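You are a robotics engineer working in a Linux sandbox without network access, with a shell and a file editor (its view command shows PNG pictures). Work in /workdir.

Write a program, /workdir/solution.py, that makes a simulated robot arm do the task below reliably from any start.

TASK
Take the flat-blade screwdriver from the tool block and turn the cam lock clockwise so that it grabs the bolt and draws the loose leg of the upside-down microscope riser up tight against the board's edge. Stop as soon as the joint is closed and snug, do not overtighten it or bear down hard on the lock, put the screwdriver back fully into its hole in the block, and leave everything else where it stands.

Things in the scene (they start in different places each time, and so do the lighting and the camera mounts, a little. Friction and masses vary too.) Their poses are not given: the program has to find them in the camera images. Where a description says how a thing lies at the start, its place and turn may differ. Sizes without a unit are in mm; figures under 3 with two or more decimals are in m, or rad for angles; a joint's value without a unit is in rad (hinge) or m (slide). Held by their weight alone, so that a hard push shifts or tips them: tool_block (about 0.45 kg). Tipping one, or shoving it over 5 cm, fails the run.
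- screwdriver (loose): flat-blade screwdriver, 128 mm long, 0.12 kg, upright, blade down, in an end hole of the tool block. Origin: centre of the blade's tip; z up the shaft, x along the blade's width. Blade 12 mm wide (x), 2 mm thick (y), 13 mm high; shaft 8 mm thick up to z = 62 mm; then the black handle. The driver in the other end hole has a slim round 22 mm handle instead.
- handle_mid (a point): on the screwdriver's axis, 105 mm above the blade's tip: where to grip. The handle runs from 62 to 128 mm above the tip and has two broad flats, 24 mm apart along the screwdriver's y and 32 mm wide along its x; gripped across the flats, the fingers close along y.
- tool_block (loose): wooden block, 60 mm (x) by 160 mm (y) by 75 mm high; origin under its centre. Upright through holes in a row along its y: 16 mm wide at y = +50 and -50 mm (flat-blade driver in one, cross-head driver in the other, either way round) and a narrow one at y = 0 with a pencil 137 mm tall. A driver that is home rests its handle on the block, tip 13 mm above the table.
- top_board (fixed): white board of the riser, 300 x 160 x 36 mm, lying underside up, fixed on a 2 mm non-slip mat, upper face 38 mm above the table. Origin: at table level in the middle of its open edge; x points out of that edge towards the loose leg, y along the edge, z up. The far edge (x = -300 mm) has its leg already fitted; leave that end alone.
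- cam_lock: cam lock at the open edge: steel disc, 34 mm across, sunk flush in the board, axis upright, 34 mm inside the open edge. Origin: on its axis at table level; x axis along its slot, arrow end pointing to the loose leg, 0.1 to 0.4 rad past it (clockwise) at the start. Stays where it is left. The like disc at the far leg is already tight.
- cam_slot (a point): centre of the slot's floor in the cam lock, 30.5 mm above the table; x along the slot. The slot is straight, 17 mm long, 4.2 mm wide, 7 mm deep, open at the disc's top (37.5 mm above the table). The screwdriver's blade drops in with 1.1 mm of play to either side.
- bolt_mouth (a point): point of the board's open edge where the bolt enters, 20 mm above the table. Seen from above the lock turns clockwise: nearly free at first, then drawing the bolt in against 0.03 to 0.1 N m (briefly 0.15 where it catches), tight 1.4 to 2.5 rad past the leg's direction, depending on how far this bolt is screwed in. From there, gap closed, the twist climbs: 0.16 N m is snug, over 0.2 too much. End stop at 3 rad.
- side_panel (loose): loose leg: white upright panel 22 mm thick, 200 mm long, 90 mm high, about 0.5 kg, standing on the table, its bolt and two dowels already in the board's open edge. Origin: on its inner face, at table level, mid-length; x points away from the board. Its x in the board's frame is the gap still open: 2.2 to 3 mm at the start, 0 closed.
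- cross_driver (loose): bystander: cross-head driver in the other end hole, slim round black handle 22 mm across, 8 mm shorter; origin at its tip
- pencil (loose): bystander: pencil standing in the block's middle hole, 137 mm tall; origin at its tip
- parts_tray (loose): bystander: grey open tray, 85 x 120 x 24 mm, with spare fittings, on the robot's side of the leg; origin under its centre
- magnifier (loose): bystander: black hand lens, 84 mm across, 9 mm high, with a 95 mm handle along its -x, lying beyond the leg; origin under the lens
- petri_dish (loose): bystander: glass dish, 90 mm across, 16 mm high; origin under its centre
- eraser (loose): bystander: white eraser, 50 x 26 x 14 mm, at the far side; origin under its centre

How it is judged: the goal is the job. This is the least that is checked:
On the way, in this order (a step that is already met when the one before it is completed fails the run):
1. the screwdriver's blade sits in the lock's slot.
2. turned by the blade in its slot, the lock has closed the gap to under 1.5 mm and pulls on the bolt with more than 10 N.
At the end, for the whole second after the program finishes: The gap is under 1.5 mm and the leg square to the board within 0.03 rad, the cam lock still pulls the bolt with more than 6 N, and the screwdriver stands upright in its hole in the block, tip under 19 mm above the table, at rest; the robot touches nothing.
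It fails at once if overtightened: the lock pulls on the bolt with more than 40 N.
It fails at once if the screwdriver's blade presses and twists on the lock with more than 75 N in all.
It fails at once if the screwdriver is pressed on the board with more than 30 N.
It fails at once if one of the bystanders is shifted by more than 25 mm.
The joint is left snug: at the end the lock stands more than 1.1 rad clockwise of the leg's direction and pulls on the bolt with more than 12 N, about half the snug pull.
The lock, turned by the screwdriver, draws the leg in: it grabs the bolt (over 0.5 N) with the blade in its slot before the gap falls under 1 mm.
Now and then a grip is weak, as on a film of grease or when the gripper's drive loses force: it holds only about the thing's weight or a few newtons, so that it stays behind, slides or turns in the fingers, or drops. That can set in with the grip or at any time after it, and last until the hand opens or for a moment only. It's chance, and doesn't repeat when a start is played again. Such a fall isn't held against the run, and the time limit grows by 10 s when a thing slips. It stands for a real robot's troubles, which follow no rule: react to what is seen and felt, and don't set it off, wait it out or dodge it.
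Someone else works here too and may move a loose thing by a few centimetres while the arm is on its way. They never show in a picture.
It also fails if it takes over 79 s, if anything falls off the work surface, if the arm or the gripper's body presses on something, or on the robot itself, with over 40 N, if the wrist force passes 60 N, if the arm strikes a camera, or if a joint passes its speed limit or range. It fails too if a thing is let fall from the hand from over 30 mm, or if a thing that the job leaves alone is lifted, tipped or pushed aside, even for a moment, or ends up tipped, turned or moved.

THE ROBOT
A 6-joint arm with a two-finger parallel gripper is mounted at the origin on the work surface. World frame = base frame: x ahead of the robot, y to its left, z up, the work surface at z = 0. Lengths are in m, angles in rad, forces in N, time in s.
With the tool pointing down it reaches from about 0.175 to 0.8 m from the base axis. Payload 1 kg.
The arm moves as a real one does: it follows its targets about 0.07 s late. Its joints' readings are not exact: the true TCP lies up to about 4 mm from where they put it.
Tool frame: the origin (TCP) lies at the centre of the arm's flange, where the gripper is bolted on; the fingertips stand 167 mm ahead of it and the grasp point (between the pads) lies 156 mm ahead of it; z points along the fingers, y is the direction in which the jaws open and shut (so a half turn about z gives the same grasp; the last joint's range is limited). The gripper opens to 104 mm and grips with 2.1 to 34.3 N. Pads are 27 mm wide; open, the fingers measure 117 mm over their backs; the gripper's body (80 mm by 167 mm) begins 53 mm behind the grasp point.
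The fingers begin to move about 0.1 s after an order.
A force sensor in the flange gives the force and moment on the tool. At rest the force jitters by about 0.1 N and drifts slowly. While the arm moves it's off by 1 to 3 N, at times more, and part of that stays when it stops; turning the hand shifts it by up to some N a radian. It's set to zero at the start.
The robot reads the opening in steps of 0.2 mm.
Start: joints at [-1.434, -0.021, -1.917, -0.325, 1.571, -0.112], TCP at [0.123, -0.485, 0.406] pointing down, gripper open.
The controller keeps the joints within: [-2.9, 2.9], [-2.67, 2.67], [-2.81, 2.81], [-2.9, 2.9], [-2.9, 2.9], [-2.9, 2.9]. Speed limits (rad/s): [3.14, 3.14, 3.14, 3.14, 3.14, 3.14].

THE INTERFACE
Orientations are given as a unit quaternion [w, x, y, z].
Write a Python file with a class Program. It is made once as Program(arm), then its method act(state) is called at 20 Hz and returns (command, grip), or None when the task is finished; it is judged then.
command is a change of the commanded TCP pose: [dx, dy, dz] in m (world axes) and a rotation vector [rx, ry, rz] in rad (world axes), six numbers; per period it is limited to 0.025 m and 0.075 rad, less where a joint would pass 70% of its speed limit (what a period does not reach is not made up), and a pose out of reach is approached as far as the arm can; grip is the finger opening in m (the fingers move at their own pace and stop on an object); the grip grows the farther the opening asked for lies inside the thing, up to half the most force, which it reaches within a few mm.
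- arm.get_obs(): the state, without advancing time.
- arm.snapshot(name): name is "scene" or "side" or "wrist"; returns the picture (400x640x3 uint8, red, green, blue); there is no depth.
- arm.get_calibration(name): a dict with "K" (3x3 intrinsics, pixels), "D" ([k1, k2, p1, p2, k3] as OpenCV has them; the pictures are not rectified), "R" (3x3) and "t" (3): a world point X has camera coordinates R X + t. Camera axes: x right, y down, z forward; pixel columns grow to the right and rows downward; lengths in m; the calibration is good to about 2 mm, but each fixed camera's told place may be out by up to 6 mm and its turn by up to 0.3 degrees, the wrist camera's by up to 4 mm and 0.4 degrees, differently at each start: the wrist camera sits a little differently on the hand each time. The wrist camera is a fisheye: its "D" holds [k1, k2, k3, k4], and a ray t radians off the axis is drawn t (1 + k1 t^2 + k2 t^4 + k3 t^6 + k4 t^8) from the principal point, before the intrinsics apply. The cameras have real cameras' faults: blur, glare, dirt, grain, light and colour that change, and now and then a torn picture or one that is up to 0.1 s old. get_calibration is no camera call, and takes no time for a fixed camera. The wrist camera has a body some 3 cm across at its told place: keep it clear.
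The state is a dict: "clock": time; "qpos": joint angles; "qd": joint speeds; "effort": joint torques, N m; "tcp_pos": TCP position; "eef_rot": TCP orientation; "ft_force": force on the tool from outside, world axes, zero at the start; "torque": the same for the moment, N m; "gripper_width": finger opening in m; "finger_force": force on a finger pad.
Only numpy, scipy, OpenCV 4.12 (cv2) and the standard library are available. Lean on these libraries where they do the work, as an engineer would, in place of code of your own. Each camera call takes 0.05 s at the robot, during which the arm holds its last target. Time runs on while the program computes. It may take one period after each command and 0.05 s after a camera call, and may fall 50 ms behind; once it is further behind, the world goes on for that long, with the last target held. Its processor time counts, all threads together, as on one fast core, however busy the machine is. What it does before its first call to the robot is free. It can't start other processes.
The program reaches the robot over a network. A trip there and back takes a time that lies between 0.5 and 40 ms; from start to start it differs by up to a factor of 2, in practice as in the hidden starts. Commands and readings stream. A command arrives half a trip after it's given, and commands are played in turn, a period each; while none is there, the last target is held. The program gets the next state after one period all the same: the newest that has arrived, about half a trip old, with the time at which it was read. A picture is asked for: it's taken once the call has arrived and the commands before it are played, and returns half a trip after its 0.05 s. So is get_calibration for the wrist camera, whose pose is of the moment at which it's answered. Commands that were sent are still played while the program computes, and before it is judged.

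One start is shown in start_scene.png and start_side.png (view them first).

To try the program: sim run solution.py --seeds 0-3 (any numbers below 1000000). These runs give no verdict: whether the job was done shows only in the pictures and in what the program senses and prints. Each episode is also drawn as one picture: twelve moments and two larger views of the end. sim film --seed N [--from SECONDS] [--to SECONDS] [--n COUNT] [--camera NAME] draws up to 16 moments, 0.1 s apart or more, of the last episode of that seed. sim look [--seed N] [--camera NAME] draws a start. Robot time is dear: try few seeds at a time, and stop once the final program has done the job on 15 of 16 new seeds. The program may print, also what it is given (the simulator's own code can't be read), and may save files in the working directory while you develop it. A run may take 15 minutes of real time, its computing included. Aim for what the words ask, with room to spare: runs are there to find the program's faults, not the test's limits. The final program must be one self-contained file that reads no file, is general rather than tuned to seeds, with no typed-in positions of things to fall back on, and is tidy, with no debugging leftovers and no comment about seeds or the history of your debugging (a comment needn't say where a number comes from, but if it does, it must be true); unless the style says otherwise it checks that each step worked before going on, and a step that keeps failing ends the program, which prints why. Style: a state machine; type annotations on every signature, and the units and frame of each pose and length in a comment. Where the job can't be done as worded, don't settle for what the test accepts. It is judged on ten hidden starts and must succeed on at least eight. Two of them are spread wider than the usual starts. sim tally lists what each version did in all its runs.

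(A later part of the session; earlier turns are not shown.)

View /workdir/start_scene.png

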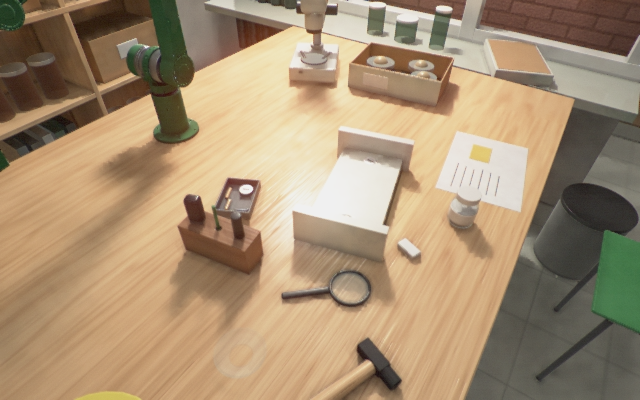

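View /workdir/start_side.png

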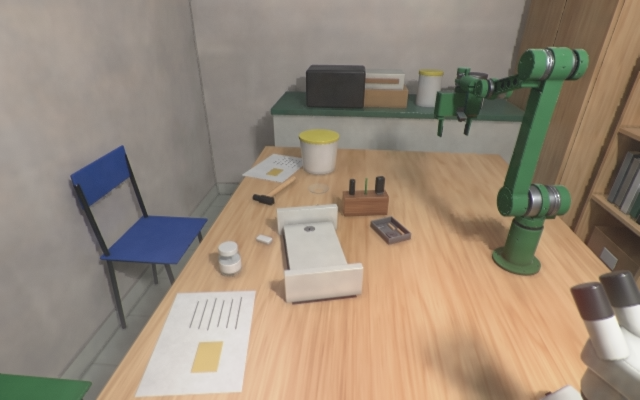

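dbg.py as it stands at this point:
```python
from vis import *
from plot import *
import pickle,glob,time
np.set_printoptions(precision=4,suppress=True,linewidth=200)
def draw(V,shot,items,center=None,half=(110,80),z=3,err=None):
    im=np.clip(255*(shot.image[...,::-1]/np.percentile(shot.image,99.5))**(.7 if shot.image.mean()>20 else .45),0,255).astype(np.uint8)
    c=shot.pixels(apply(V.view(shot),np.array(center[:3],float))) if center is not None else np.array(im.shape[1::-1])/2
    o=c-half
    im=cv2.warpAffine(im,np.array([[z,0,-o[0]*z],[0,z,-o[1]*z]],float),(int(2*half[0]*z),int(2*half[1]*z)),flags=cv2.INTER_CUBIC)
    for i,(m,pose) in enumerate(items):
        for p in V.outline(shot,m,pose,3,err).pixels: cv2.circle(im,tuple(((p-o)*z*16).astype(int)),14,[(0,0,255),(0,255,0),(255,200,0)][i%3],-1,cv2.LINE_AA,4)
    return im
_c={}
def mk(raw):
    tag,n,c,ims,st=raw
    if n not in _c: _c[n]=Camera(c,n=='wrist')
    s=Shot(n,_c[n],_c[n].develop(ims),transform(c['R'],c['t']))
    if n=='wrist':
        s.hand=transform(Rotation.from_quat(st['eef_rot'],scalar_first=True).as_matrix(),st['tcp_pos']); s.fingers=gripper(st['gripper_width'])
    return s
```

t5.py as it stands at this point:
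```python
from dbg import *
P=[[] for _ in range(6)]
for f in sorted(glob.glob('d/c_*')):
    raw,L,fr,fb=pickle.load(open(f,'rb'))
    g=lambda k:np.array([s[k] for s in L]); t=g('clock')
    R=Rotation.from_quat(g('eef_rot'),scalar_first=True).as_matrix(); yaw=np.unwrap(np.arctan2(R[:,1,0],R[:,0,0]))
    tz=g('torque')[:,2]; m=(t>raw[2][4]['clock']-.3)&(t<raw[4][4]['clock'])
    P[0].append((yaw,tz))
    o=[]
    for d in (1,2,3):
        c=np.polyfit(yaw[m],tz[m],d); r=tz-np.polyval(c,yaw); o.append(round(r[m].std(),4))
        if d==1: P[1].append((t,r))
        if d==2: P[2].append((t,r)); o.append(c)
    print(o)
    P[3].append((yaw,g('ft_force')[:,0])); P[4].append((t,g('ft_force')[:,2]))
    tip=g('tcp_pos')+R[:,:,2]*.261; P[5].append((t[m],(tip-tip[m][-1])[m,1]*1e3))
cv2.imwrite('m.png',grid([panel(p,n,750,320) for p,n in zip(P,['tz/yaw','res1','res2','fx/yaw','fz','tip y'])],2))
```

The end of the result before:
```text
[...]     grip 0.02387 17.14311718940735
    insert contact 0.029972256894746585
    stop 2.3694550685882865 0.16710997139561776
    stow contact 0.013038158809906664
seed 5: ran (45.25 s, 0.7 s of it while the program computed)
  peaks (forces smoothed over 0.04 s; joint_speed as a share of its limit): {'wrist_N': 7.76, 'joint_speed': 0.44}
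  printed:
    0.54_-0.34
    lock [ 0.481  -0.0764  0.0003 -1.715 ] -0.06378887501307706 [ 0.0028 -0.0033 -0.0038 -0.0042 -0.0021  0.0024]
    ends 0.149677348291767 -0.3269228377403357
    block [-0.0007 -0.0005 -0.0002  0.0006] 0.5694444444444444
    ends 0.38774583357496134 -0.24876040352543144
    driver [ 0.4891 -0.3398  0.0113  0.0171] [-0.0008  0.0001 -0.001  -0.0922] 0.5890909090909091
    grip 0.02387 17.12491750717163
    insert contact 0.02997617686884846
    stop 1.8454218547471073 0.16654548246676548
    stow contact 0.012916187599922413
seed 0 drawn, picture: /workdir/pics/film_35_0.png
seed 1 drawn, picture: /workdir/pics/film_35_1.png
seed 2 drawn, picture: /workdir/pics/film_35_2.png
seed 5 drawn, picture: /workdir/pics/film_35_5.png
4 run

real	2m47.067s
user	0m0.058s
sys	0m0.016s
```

```bash
cd /workdir; cat > t6.py <<'E'
from dbg import *
import sys
A=lambda y:np.c_[np.ones_like(y),np.sin(y),np.cos(y),y]
P=[];I=[]
for f in sorted(glob.glob('d/e_*')):
    raw,L,info=pickle.load(open(f,'rb'))
    g=lambda k:np.array([s[k] for s in L]); t=g('clock'); ph=g('ph'); yaw=g('yaw'); w=g('w')-A(yaw)@info['C']
    m=np.isin(ph,['turn','hold','back']); a=info['leg']+np.pi-yaw
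    m2=np.isin(ph,['insert','turn','hold','back','out'])
    P.append(panel([(a[m],w[m,5]),(a[m],np.convolve(w[:,5],np.ones(6)/6,'same')[m])],f+' tz',600,260))
    P.append(panel([(t[m2],w[m2,k]) for k in range(3)]+[(t[m2],w[m2,k]*10) for k in (3,4,5)],'F,10*T',600,260))
    m3=t>t[ph=='grasp'][0]
    P.append(panel([(t[m3],w[m3,2]),(t[m3],g('finger_force')[m3]/4),(t[m3],np.minimum(g('gripper_width')[m3]*1e3-24,4))],'fz,ff/4,width',600,260))
    V=Vision(); V.error,V.covariance=info['V']
    for r in raw:
        if r[1]=='wrist' and r[0] in('grasp','lift','carry','insert','out','return'):
            s=mk(r); pose=s.hand@transform(np.diag([1,-1,-1.]),[0,0,.261])
            I.append(draw(V,s,[],apply(s.hand,np.array([0,0,.19])),(55,90),2))
cv2.imwrite('m.png',grid(P,3));cv2.imwrite('m2.png',grid(I,8))
E
python3 t6.py
```

View /workdir/m.png

View /workdir/m2.png

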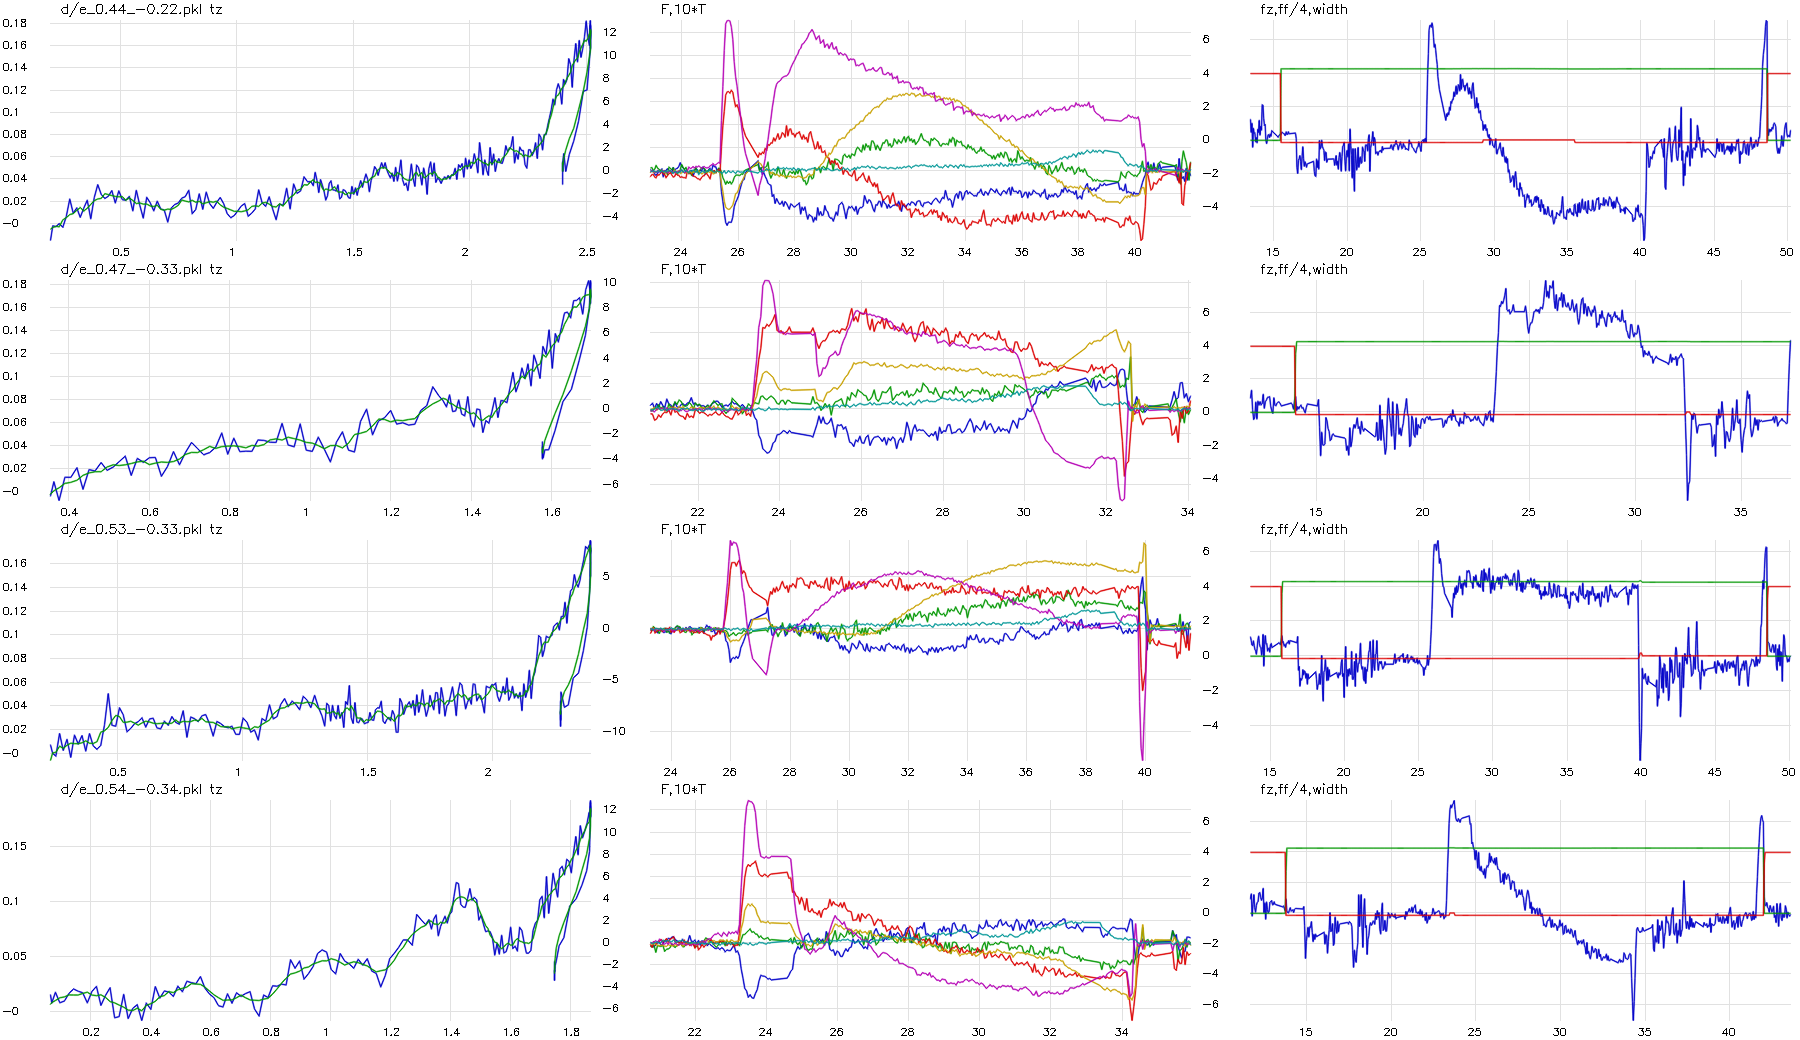

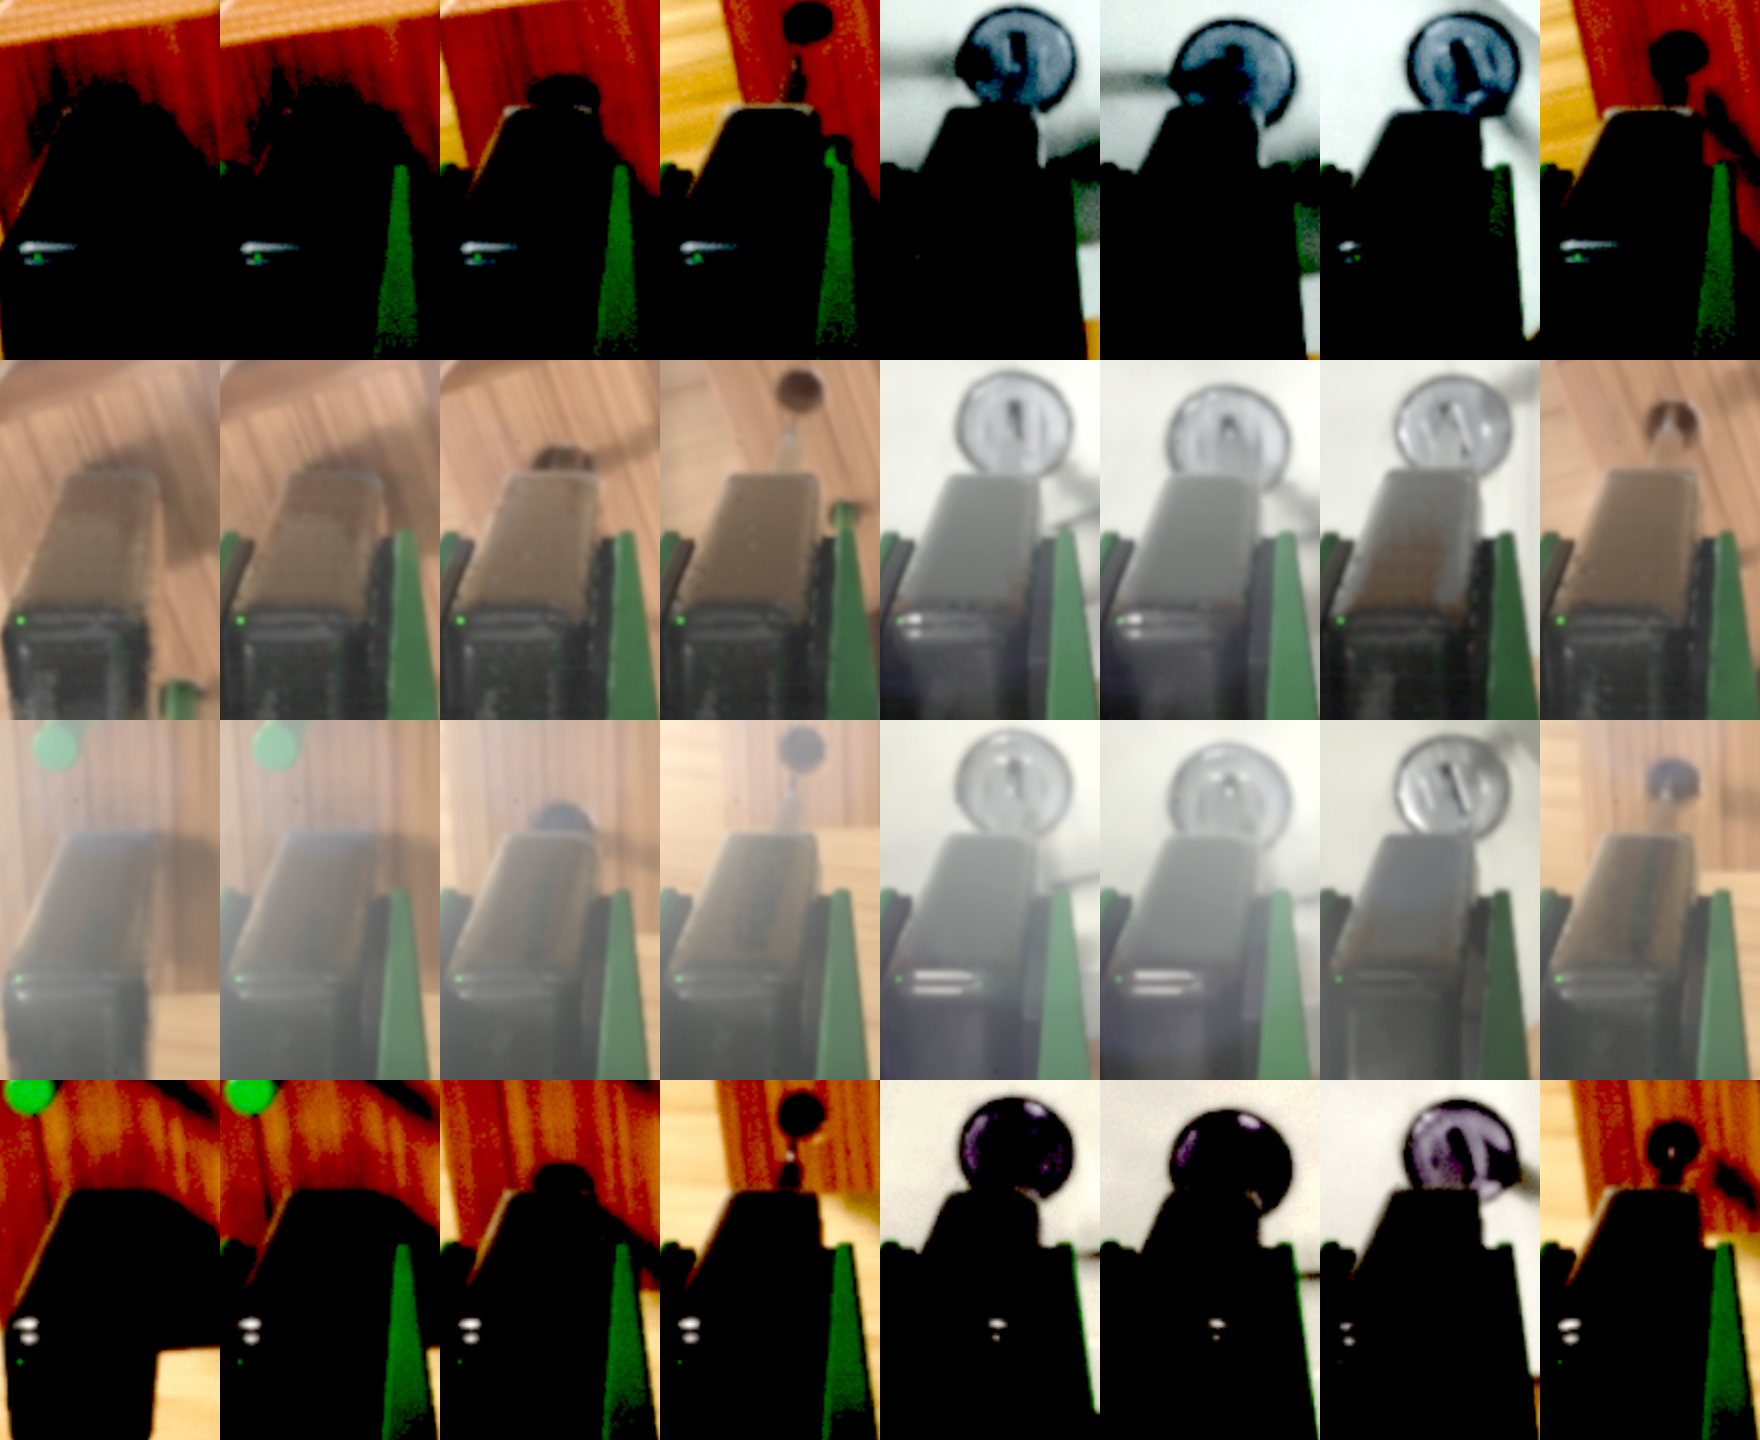

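```bash
cd /workdir; cat >> vis.py <<'E'


GRASP_Z, HANDLE_MID = 0.156, 0.105


def in_hand(hold: Array) -> Array:
    """Screwdriver -> tool pose (4x4) from a hold: [x, y, slide (m, tool frame), lean (rad, about tool y)]."""
    lean = Rotation.from_euler("y", hold[3]).as_matrix()
    return transform(lean, [hold[0], hold[1], GRASP_Z]) @ transform(np.diag([1.0, -1, -1]), [0, 0, HANDLE_MID + hold[2]])


def slot_yaw(vision: Vision, shots: Sequence[Shot], lock: Array) -> tuple[float, float]:
    """Yaw (rad, world, up to half a turn) of the dark bar on the lock, and how clear it is (0..1)."""
    cell, half = 0.0004, 30
    x, y = np.meshgrid(*[np.arange(-half, half + 1) * cell] * 2)
    inner = np.hypot(x, y) < 0.009
    corner = lock[:3] + [-half * cell, -half * cell, 0.037]
    plans = [vision.plan_view(shot, corner, cell, x.shape).sum(2)[inner] for shot in shots]
    darkness = sum((plan.mean() - plan) / (plan.std() + 0.3) for plan in plans)
    yaws = np.arange(0, np.pi, 0.01)[:, None]
    bars = np.exp(-((np.cos(yaws) * y[inner] - np.sin(yaws) * x[inner]) / 0.0024) ** 2)
    bars -= bars.mean(1, keepdims=True)
    match = bars @ darkness / (np.linalg.norm(bars, axis=1) * np.linalg.norm(darkness) + 1e-9)
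    return float(yaws[match.argmax(), 0]), float(match.max())
E
cat > t7.py <<'E'
from dbg import *
A=lambda y:np.c_[np.ones_like(y),np.sin(y),np.cos(y),y]
P=[];I=[]
for f in sorted(glob.glob('d/e_*')):
    raw,L,info=pickle.load(open(f,'rb')); print(f)
    g=lambda k:np.array([s[k] for s in L]); t=g('clock'); ph=g('ph'); yaw=g('yaw'); w=g('w')-A(yaw)@info['C']
    R=Rotation.from_quat(g('eef_rot'),scalar_first=True).as_matrix(); e=(g('tcp_pos')+R[:,:,2]*.261+[0,0,.261]-g('cmd')[:,:3])*1e3
    m=(t>t[ph=='insert'][0]-1.5)&(t<t[ph=='return'][0])
    P.append(panel([(t[m],e[m,k]) for k in range(3)],'tip err',750,260,(-3,3)))
    P.append(panel([(t,np.convolve(w[:,5],np.ones(6)/6,'same'))],'tz',750,260,(-.04,.04)))
    V=Vision(); V.error,V.covariance=info['V']; S=[mk(r) for r in raw]
    a,c=slot_yaw(V,S[2:5],info['lock']); print('slot',wrap(a-info['leg'],np.pi),c,[np.round((wrap(x[0]-info['leg'],np.pi),x[1]),2) for x in [slot_yaw(V,[s],info['lock']) for s in S[2:5]]])
    LEG=Model([box((0,.022),(-.1,.1),(0,.09))],covers=[box((-.3,-.001),(-.08,.08),(0,.038))])
    for i,r in enumerate(raw):
        if r[1]=='wrist' and r[0] in('survey','carry','hold','out'):
            base=np.r_[info['lock'][:3]+.034*heading(info['leg']),info['leg']]
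            ft=V.refine([S[i]],LEG,np.array([.0012,0]),[.003,.005],(5,3,2),pose_of=lambda p:upright(base)@upright([p[0],0,0,p[1]]))
            print('  gap',r[0],ft.place,round(ft.support,2))
    for i,r in enumerate(raw):
        if r[1]=='wrist' and r[0] in('lift','carry','out','return'):
            s=S[i]; o=[]
            for sh in ([s],S[i-2:i+1]):
                ft=V.refine(sh,DRIVER,np.zeros(4),[.0007,.0005,.004,.04],(5,3,2),spacing=2,pose_of=lambda h:s.hand@in_hand(h))
                o+=[ft.place*1e3,in_hand(ft.place)[:3,3]*1e3,round(ft.support,2)]
            print('  ',r[0],*[np.round(x,1) if np.ndim(x) else x for x in o])
            if len(I)%12<12 and r[0] in ('carry','return'):
              for x in S[i-2:i+1]: I.append(draw(V,x,[(DRIVER,s.hand@in_hand(ft.place))],apply(s.hand,np.array([0,0,.19])),*(((75,100),2) if x is s else ((37.5,50),4)),V.last))
cv2.imwrite('m.png',grid(P,2));cv2.imwrite('m2.png',grid(I,6))
E
python3 t7.py
```

View /workdir/m.png

View /workdir/m2.png

```text
d/e_0.44_-0.22.pkl
slot -0.20225140288448884 0.9344442707189403 [array([-0.18,  0.92]), array([-0.19,  0.91]), array([-0.22,  0.89])]
  gap survey [0.0027 0.0012] 0.43
  gap survey [0.0021 0.0002] 0.51
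  gap survey [ 0.0008 -0.0027] 0.45
  gap carry [0.0008 0.0009] 0.4
  gap hold [0.0002 0.0008] 0.47
  gap out [0.     0.0008] 0.49
   lift [ 0.1  0.7  0.3 31.1] [  3.3   0.7 261.2] 0.35 [ 0.1  0.6 -0.  23.1] [  2.5   0.6 261. ] 0.46
   lift [ 0.1  0.3  0.3 29.2] [  3.2   0.3 261.3] 0.54 [ 0.3  0.4  0.  26.4] [  3.    0.4 261. ] 0.6
   carry [ 0.4 -0.2  2.1  9.1] [  1.4  -0.2 263.1] 0.44 [ 0.1 -0.2  2.6 21.8] [  2.4  -0.2 263.6] 0.48
   out [-0.   0.2  0.8 22.2] [  2.3   0.2 261.8] 0.45 [ 0.   0.2  0.7 20.8] [  2.2   0.2 261.7] 0.5
   return [-0.1  0.5  0.5 16.6] [  1.7   0.5 261.5] 0.5 [ 0.   0.5  0.5 13.6] [  1.4   0.5 261.5] 0.54
d/e_0.47_-0.33.pkl
slot -0.3497963606232357 0.9539621973837457 [array([-0.34,  0.93]), array([-0.36,  0.92]), array([-0.35,  0.96])]
  gap survey [ 0.0013 -0.0025] 0.58
  gap survey [ 0.0017 -0.0043] 0.45
  gap survey [ 0.0015 -0.0042] 0.46
  gap carry [ 0.0015 -0.0026] 0.35
  gap hold [-0.0009 -0.0018] 0.47
  gap out [-0.0011 -0.0022] 0.46
   lift [-0.3  0.1  0.4 30.9] [  3.    0.1 261.4] 0.35 [ 0.4 -0.  -1.  24.6] [  2.9  -0.  260. ] 0.43
   lift [-0.6  0.4  0.8 11.2] [  0.6   0.4 261.8] 0.35 [-0.5  0.5  0.7 13.2] [  0.9   0.5 261.7] 0.5
   carry [-0.4  0.1  0.6 -2.3] [ -0.6   0.1 261.6] 0.42 [ 0.2  0.4 -0.2  1. ] [  0.3   0.4 260.8] 0.52
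   out [-0.   0.2  0.2 41.1] [  4.3   0.2 261.1] 0.45 [ 0.1  0.2 -0.2 43.2] [  4.6   0.2 260.7] 0.57
   return [ 0.  -0.3 -0.4 40.9] [  4.3  -0.3 260.6] 0.58 [-0.  -0.3 -0.1 41.7] [  4.4  -0.3 260.8] 0.61
d/e_0.53_-0.33.pkl
slot -0.2338251335878434 0.852592764814544 [array([-0.23,  0.88]), array([-0.19,  0.77]), array([-0.28,  0.85])]
  gap survey [ 0.0012 -0.0021] 0.56
  gap survey [ 0.0014 -0.003 ] 0.42
  gap survey [ 0.0016 -0.0045] 0.45
  gap carry [0.0023 0.0016] 0.43
  gap hold [-0.0009  0.0031] 0.45
  gap out [-0.001   0.0025] 0.49
   lift [ -0.4   0.2   1.4 -26.5] [ -3.3   0.2 262.4] 0.43 [ -0.4   0.1   1.2 -26.5] [ -3.2   0.1 262.2] 0.46
   lift [-0.2  0.   1.2 -7. ] [ -0.9   0.  262.2] 0.33 [-0.5  0.1  1.5  2.9] [ -0.2   0.1 262.5] 0.53
   carry [ -0.1  -0.1   1.4 -19.2] [ -2.2  -0.1 262.4] 0.33 [ 0.1  0.   1.3 -2.7] [ -0.2   0.  262.3] 0.48
   out [-0.2 -0.6  2.  -7.5] [ -1.   -0.6 263. ] 0.46 [-0.1 -0.6  1.9 -7.8] [ -1.   -0.6 262.9] 0.54
   return [ -0.2   0.1   1.2 -24.1] [ -2.8   0.1 262.1] 0.36 [-0.4  0.2  0.2  0.1] [ -0.4   0.2 261.2] 0.46
d/e_0.54_-0.34.pkl
slot -0.15040122811645862 0.8214700058922235 [array([-0.22,  0.74]), array([-0.22,  0.81]), array([0.05, 0.23])]
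  gap survey [ 0.0025 -0.0007] 0.46
  gap survey [ 0.002  -0.0017] 0.39
  gap survey [ 0.001  -0.0021] 0.57
  gap carry [ 0.0009 -0.0009] 0.32
  gap hold [0.0006 0.0041] 0.64
  gap out [0.0004 0.0023] 0.57
   lift [-0.5  0.6 -1.2 12.4] [  0.8   0.6 259.8] 0.23 [-0.5  0.6 -0.8 12.3] [  0.8   0.6 260.2] 0.42
   lift [-0.3  0.3 -0.3 36.6] [  3.6   0.3 260.6] 0.55 [0.1 0.1 1.1 5.7] [  0.7   0.1 262.1] 0.63
   carry [-0.1  0.1 -0.7 38.9] [  4.    0.1 260.2] 0.32 [-0.4  0.   0.1 39.1] [  3.7   0.  261. ] 0.52
   out [  0.3   0.1   3.7 -10.3] [ -0.9   0.1 264.6] 0.35 [ 0.3  0.3  1.  21.3] [  2.5   0.3 262. ] 0.6
   return [-0.3  0.5 -0.2 43.9] [  4.3   0.5 260.7] 0.5 [-0.3  0.4 -0.  43.2] [  4.2   0.4 260.9] 0.63
```

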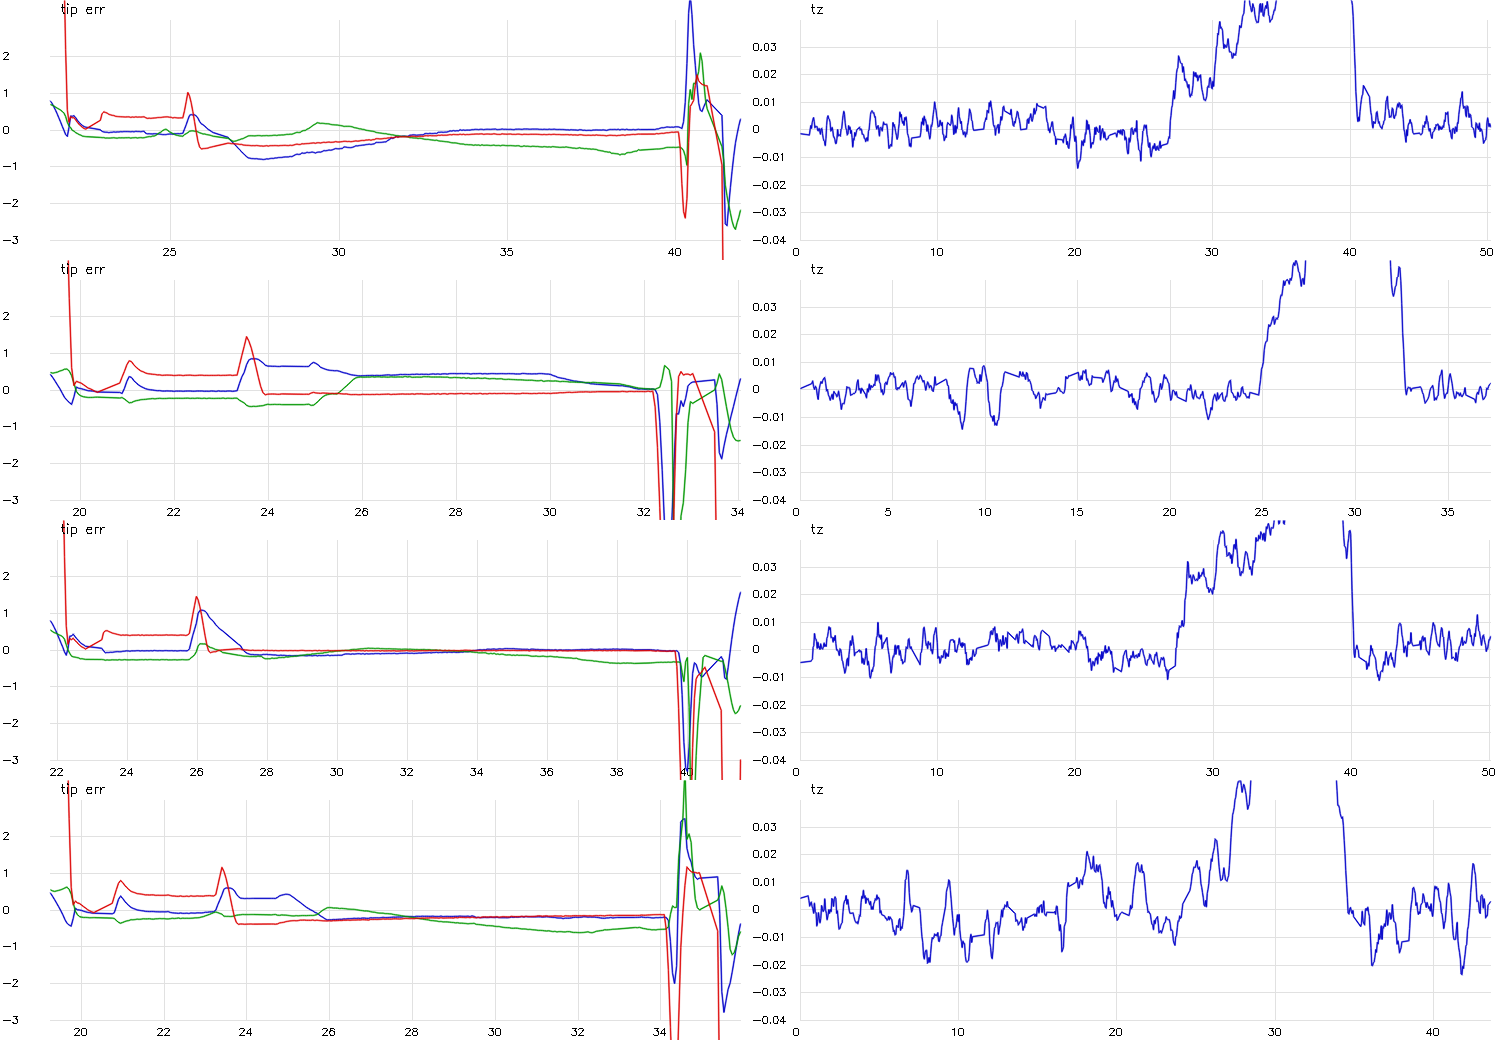

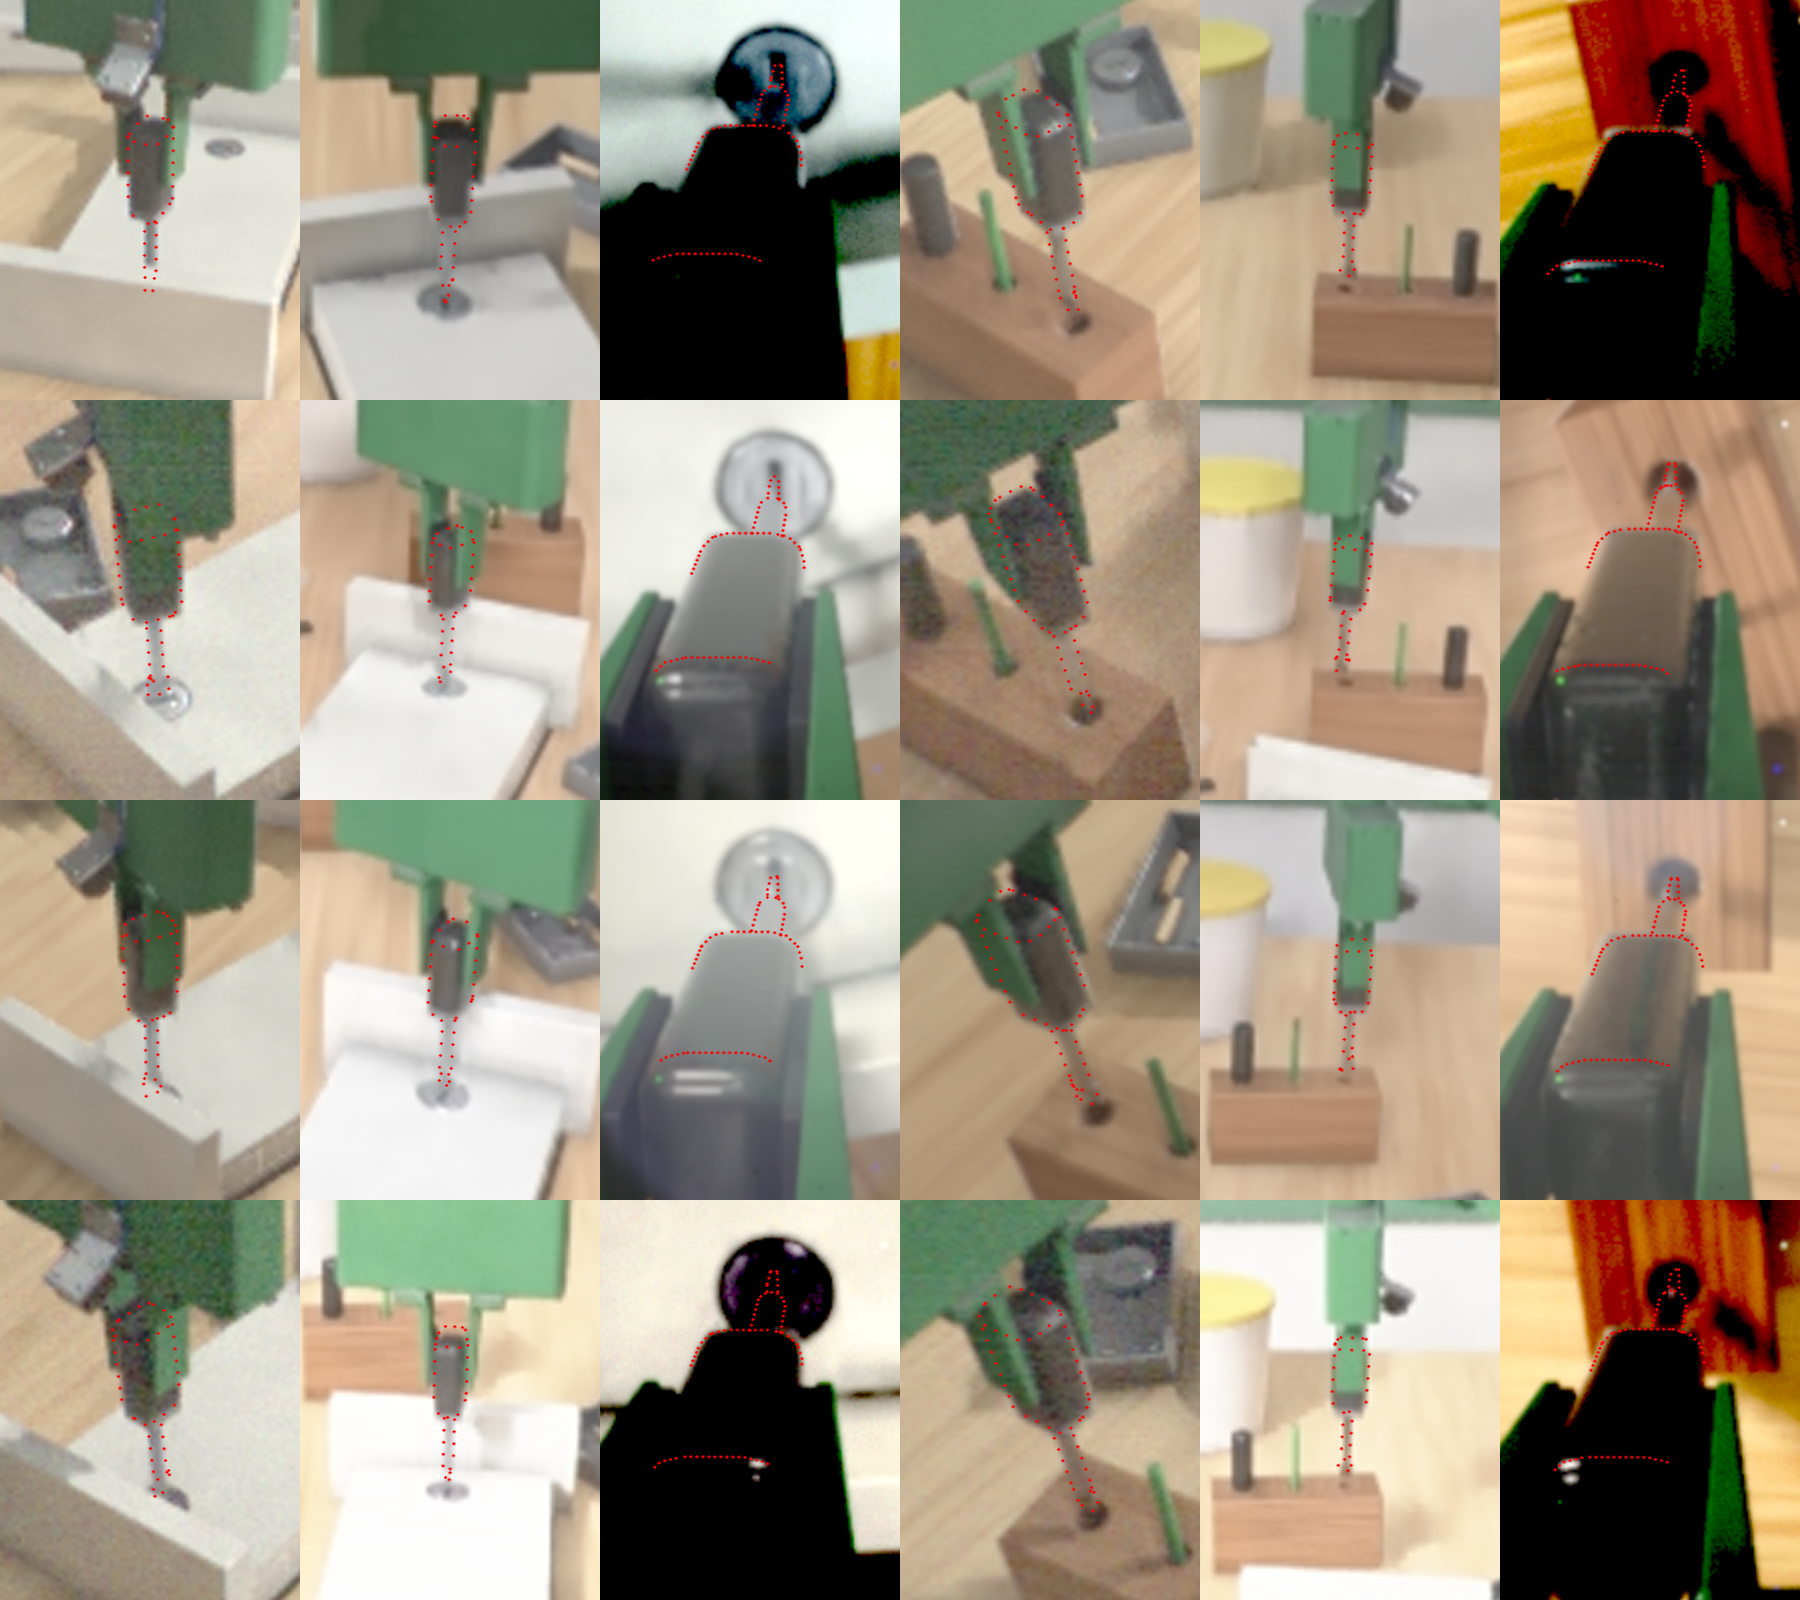

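```bash
cd /workdir; cat > t5.py <<'E'
from dbg import *
P=[]
for f in sorted(glob.glob('d/c_*'))[2:5]+sorted(glob.glob('d/e_*'))[2:]:
    L=pickle.load(open(f,'rb'))[1]
    L=[l for l in L if l.get('ph') not in ('insert','turn','hold','back','out','stow')]
    g=lambda k:np.array([s[k] for s in L]); t=g('clock')
    R=Rotation.from_quat(g('eef_rot'),scalar_first=True).as_matrix(); y=np.unwrap(np.arctan2(R[:,1,0],R[:,0,0]))
    tz=g('torque')[:,2]; q=g('qpos'); o=[]
    b=np.c_[y*0+1,np.sin(y),np.cos(y)]
    for A in (b,np.c_[b,y],np.c_[b,np.sin(2*y),np.cos(2*y)],np.c_[b,y,q[:,5]],np.c_[b,y,np.tanh(g('qd')[:,5]/.05)],np.c_[b,y,t],np.c_[b,g('ft_force')[:,:2]],np.c_[b,y,q]):
        r=tz-A@np.linalg.lstsq(A,tz,rcond=None)[0]; o.append(r.std())
        if len(o)==2: P+=[panel([(y,r)],f,750,260),panel([(t,r),(t,g('qd')[:,5]/50)],f,750,260)]
    print(np.array(o))
cv2.imwrite('m.png',grid(P,2))
E
python3 t5.py
```

View /workdir/m.png

```text
[0.0087 0.0087 0.0085 0.0087 0.0086 0.0084 0.0087 0.0082]
[0.0132 0.0132 0.013  0.0131 0.0125 0.012  0.0126 0.012 ]
[0.0118 0.0116 0.0115 0.0116 0.0116 0.0113 0.0114 0.0111]
[0.0081 0.0081 0.008  0.0079 0.008  0.008  0.008  0.0078]
[0.0122 0.0122 0.0121 0.0121 0.0121 0.0122 0.0121 0.0119]
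```

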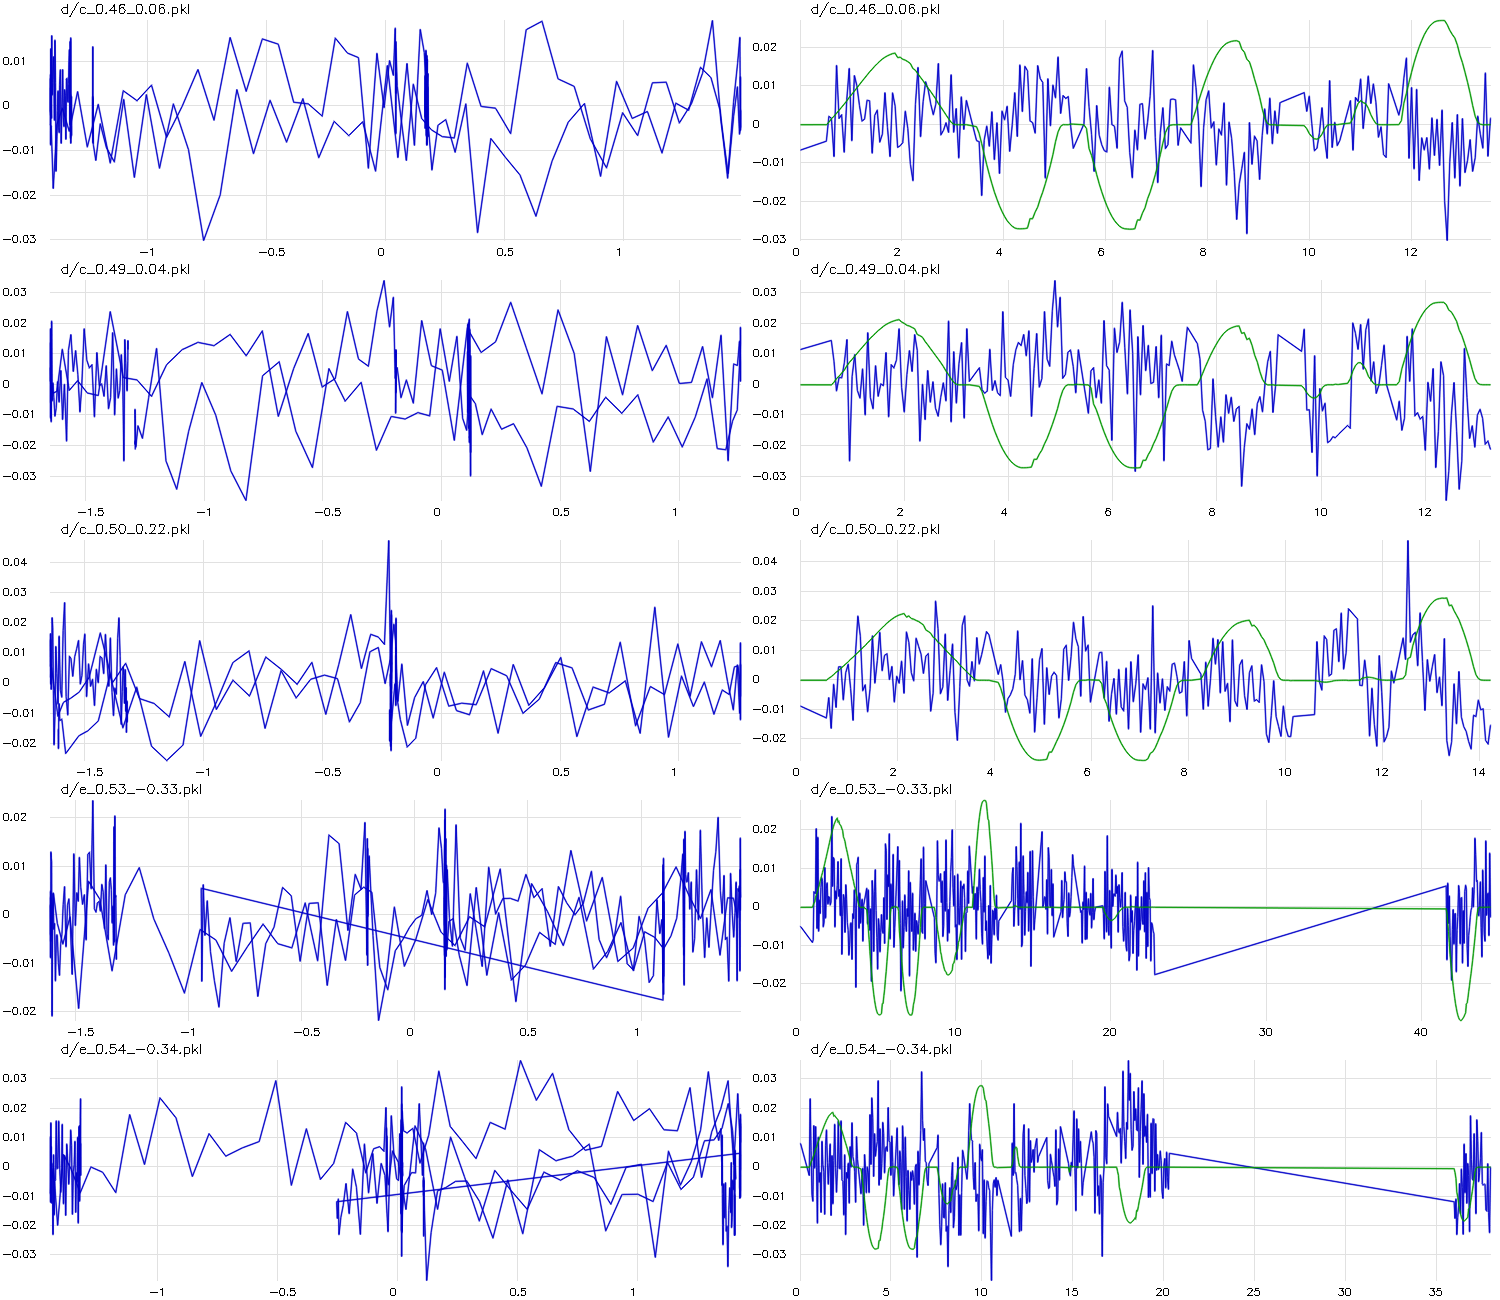

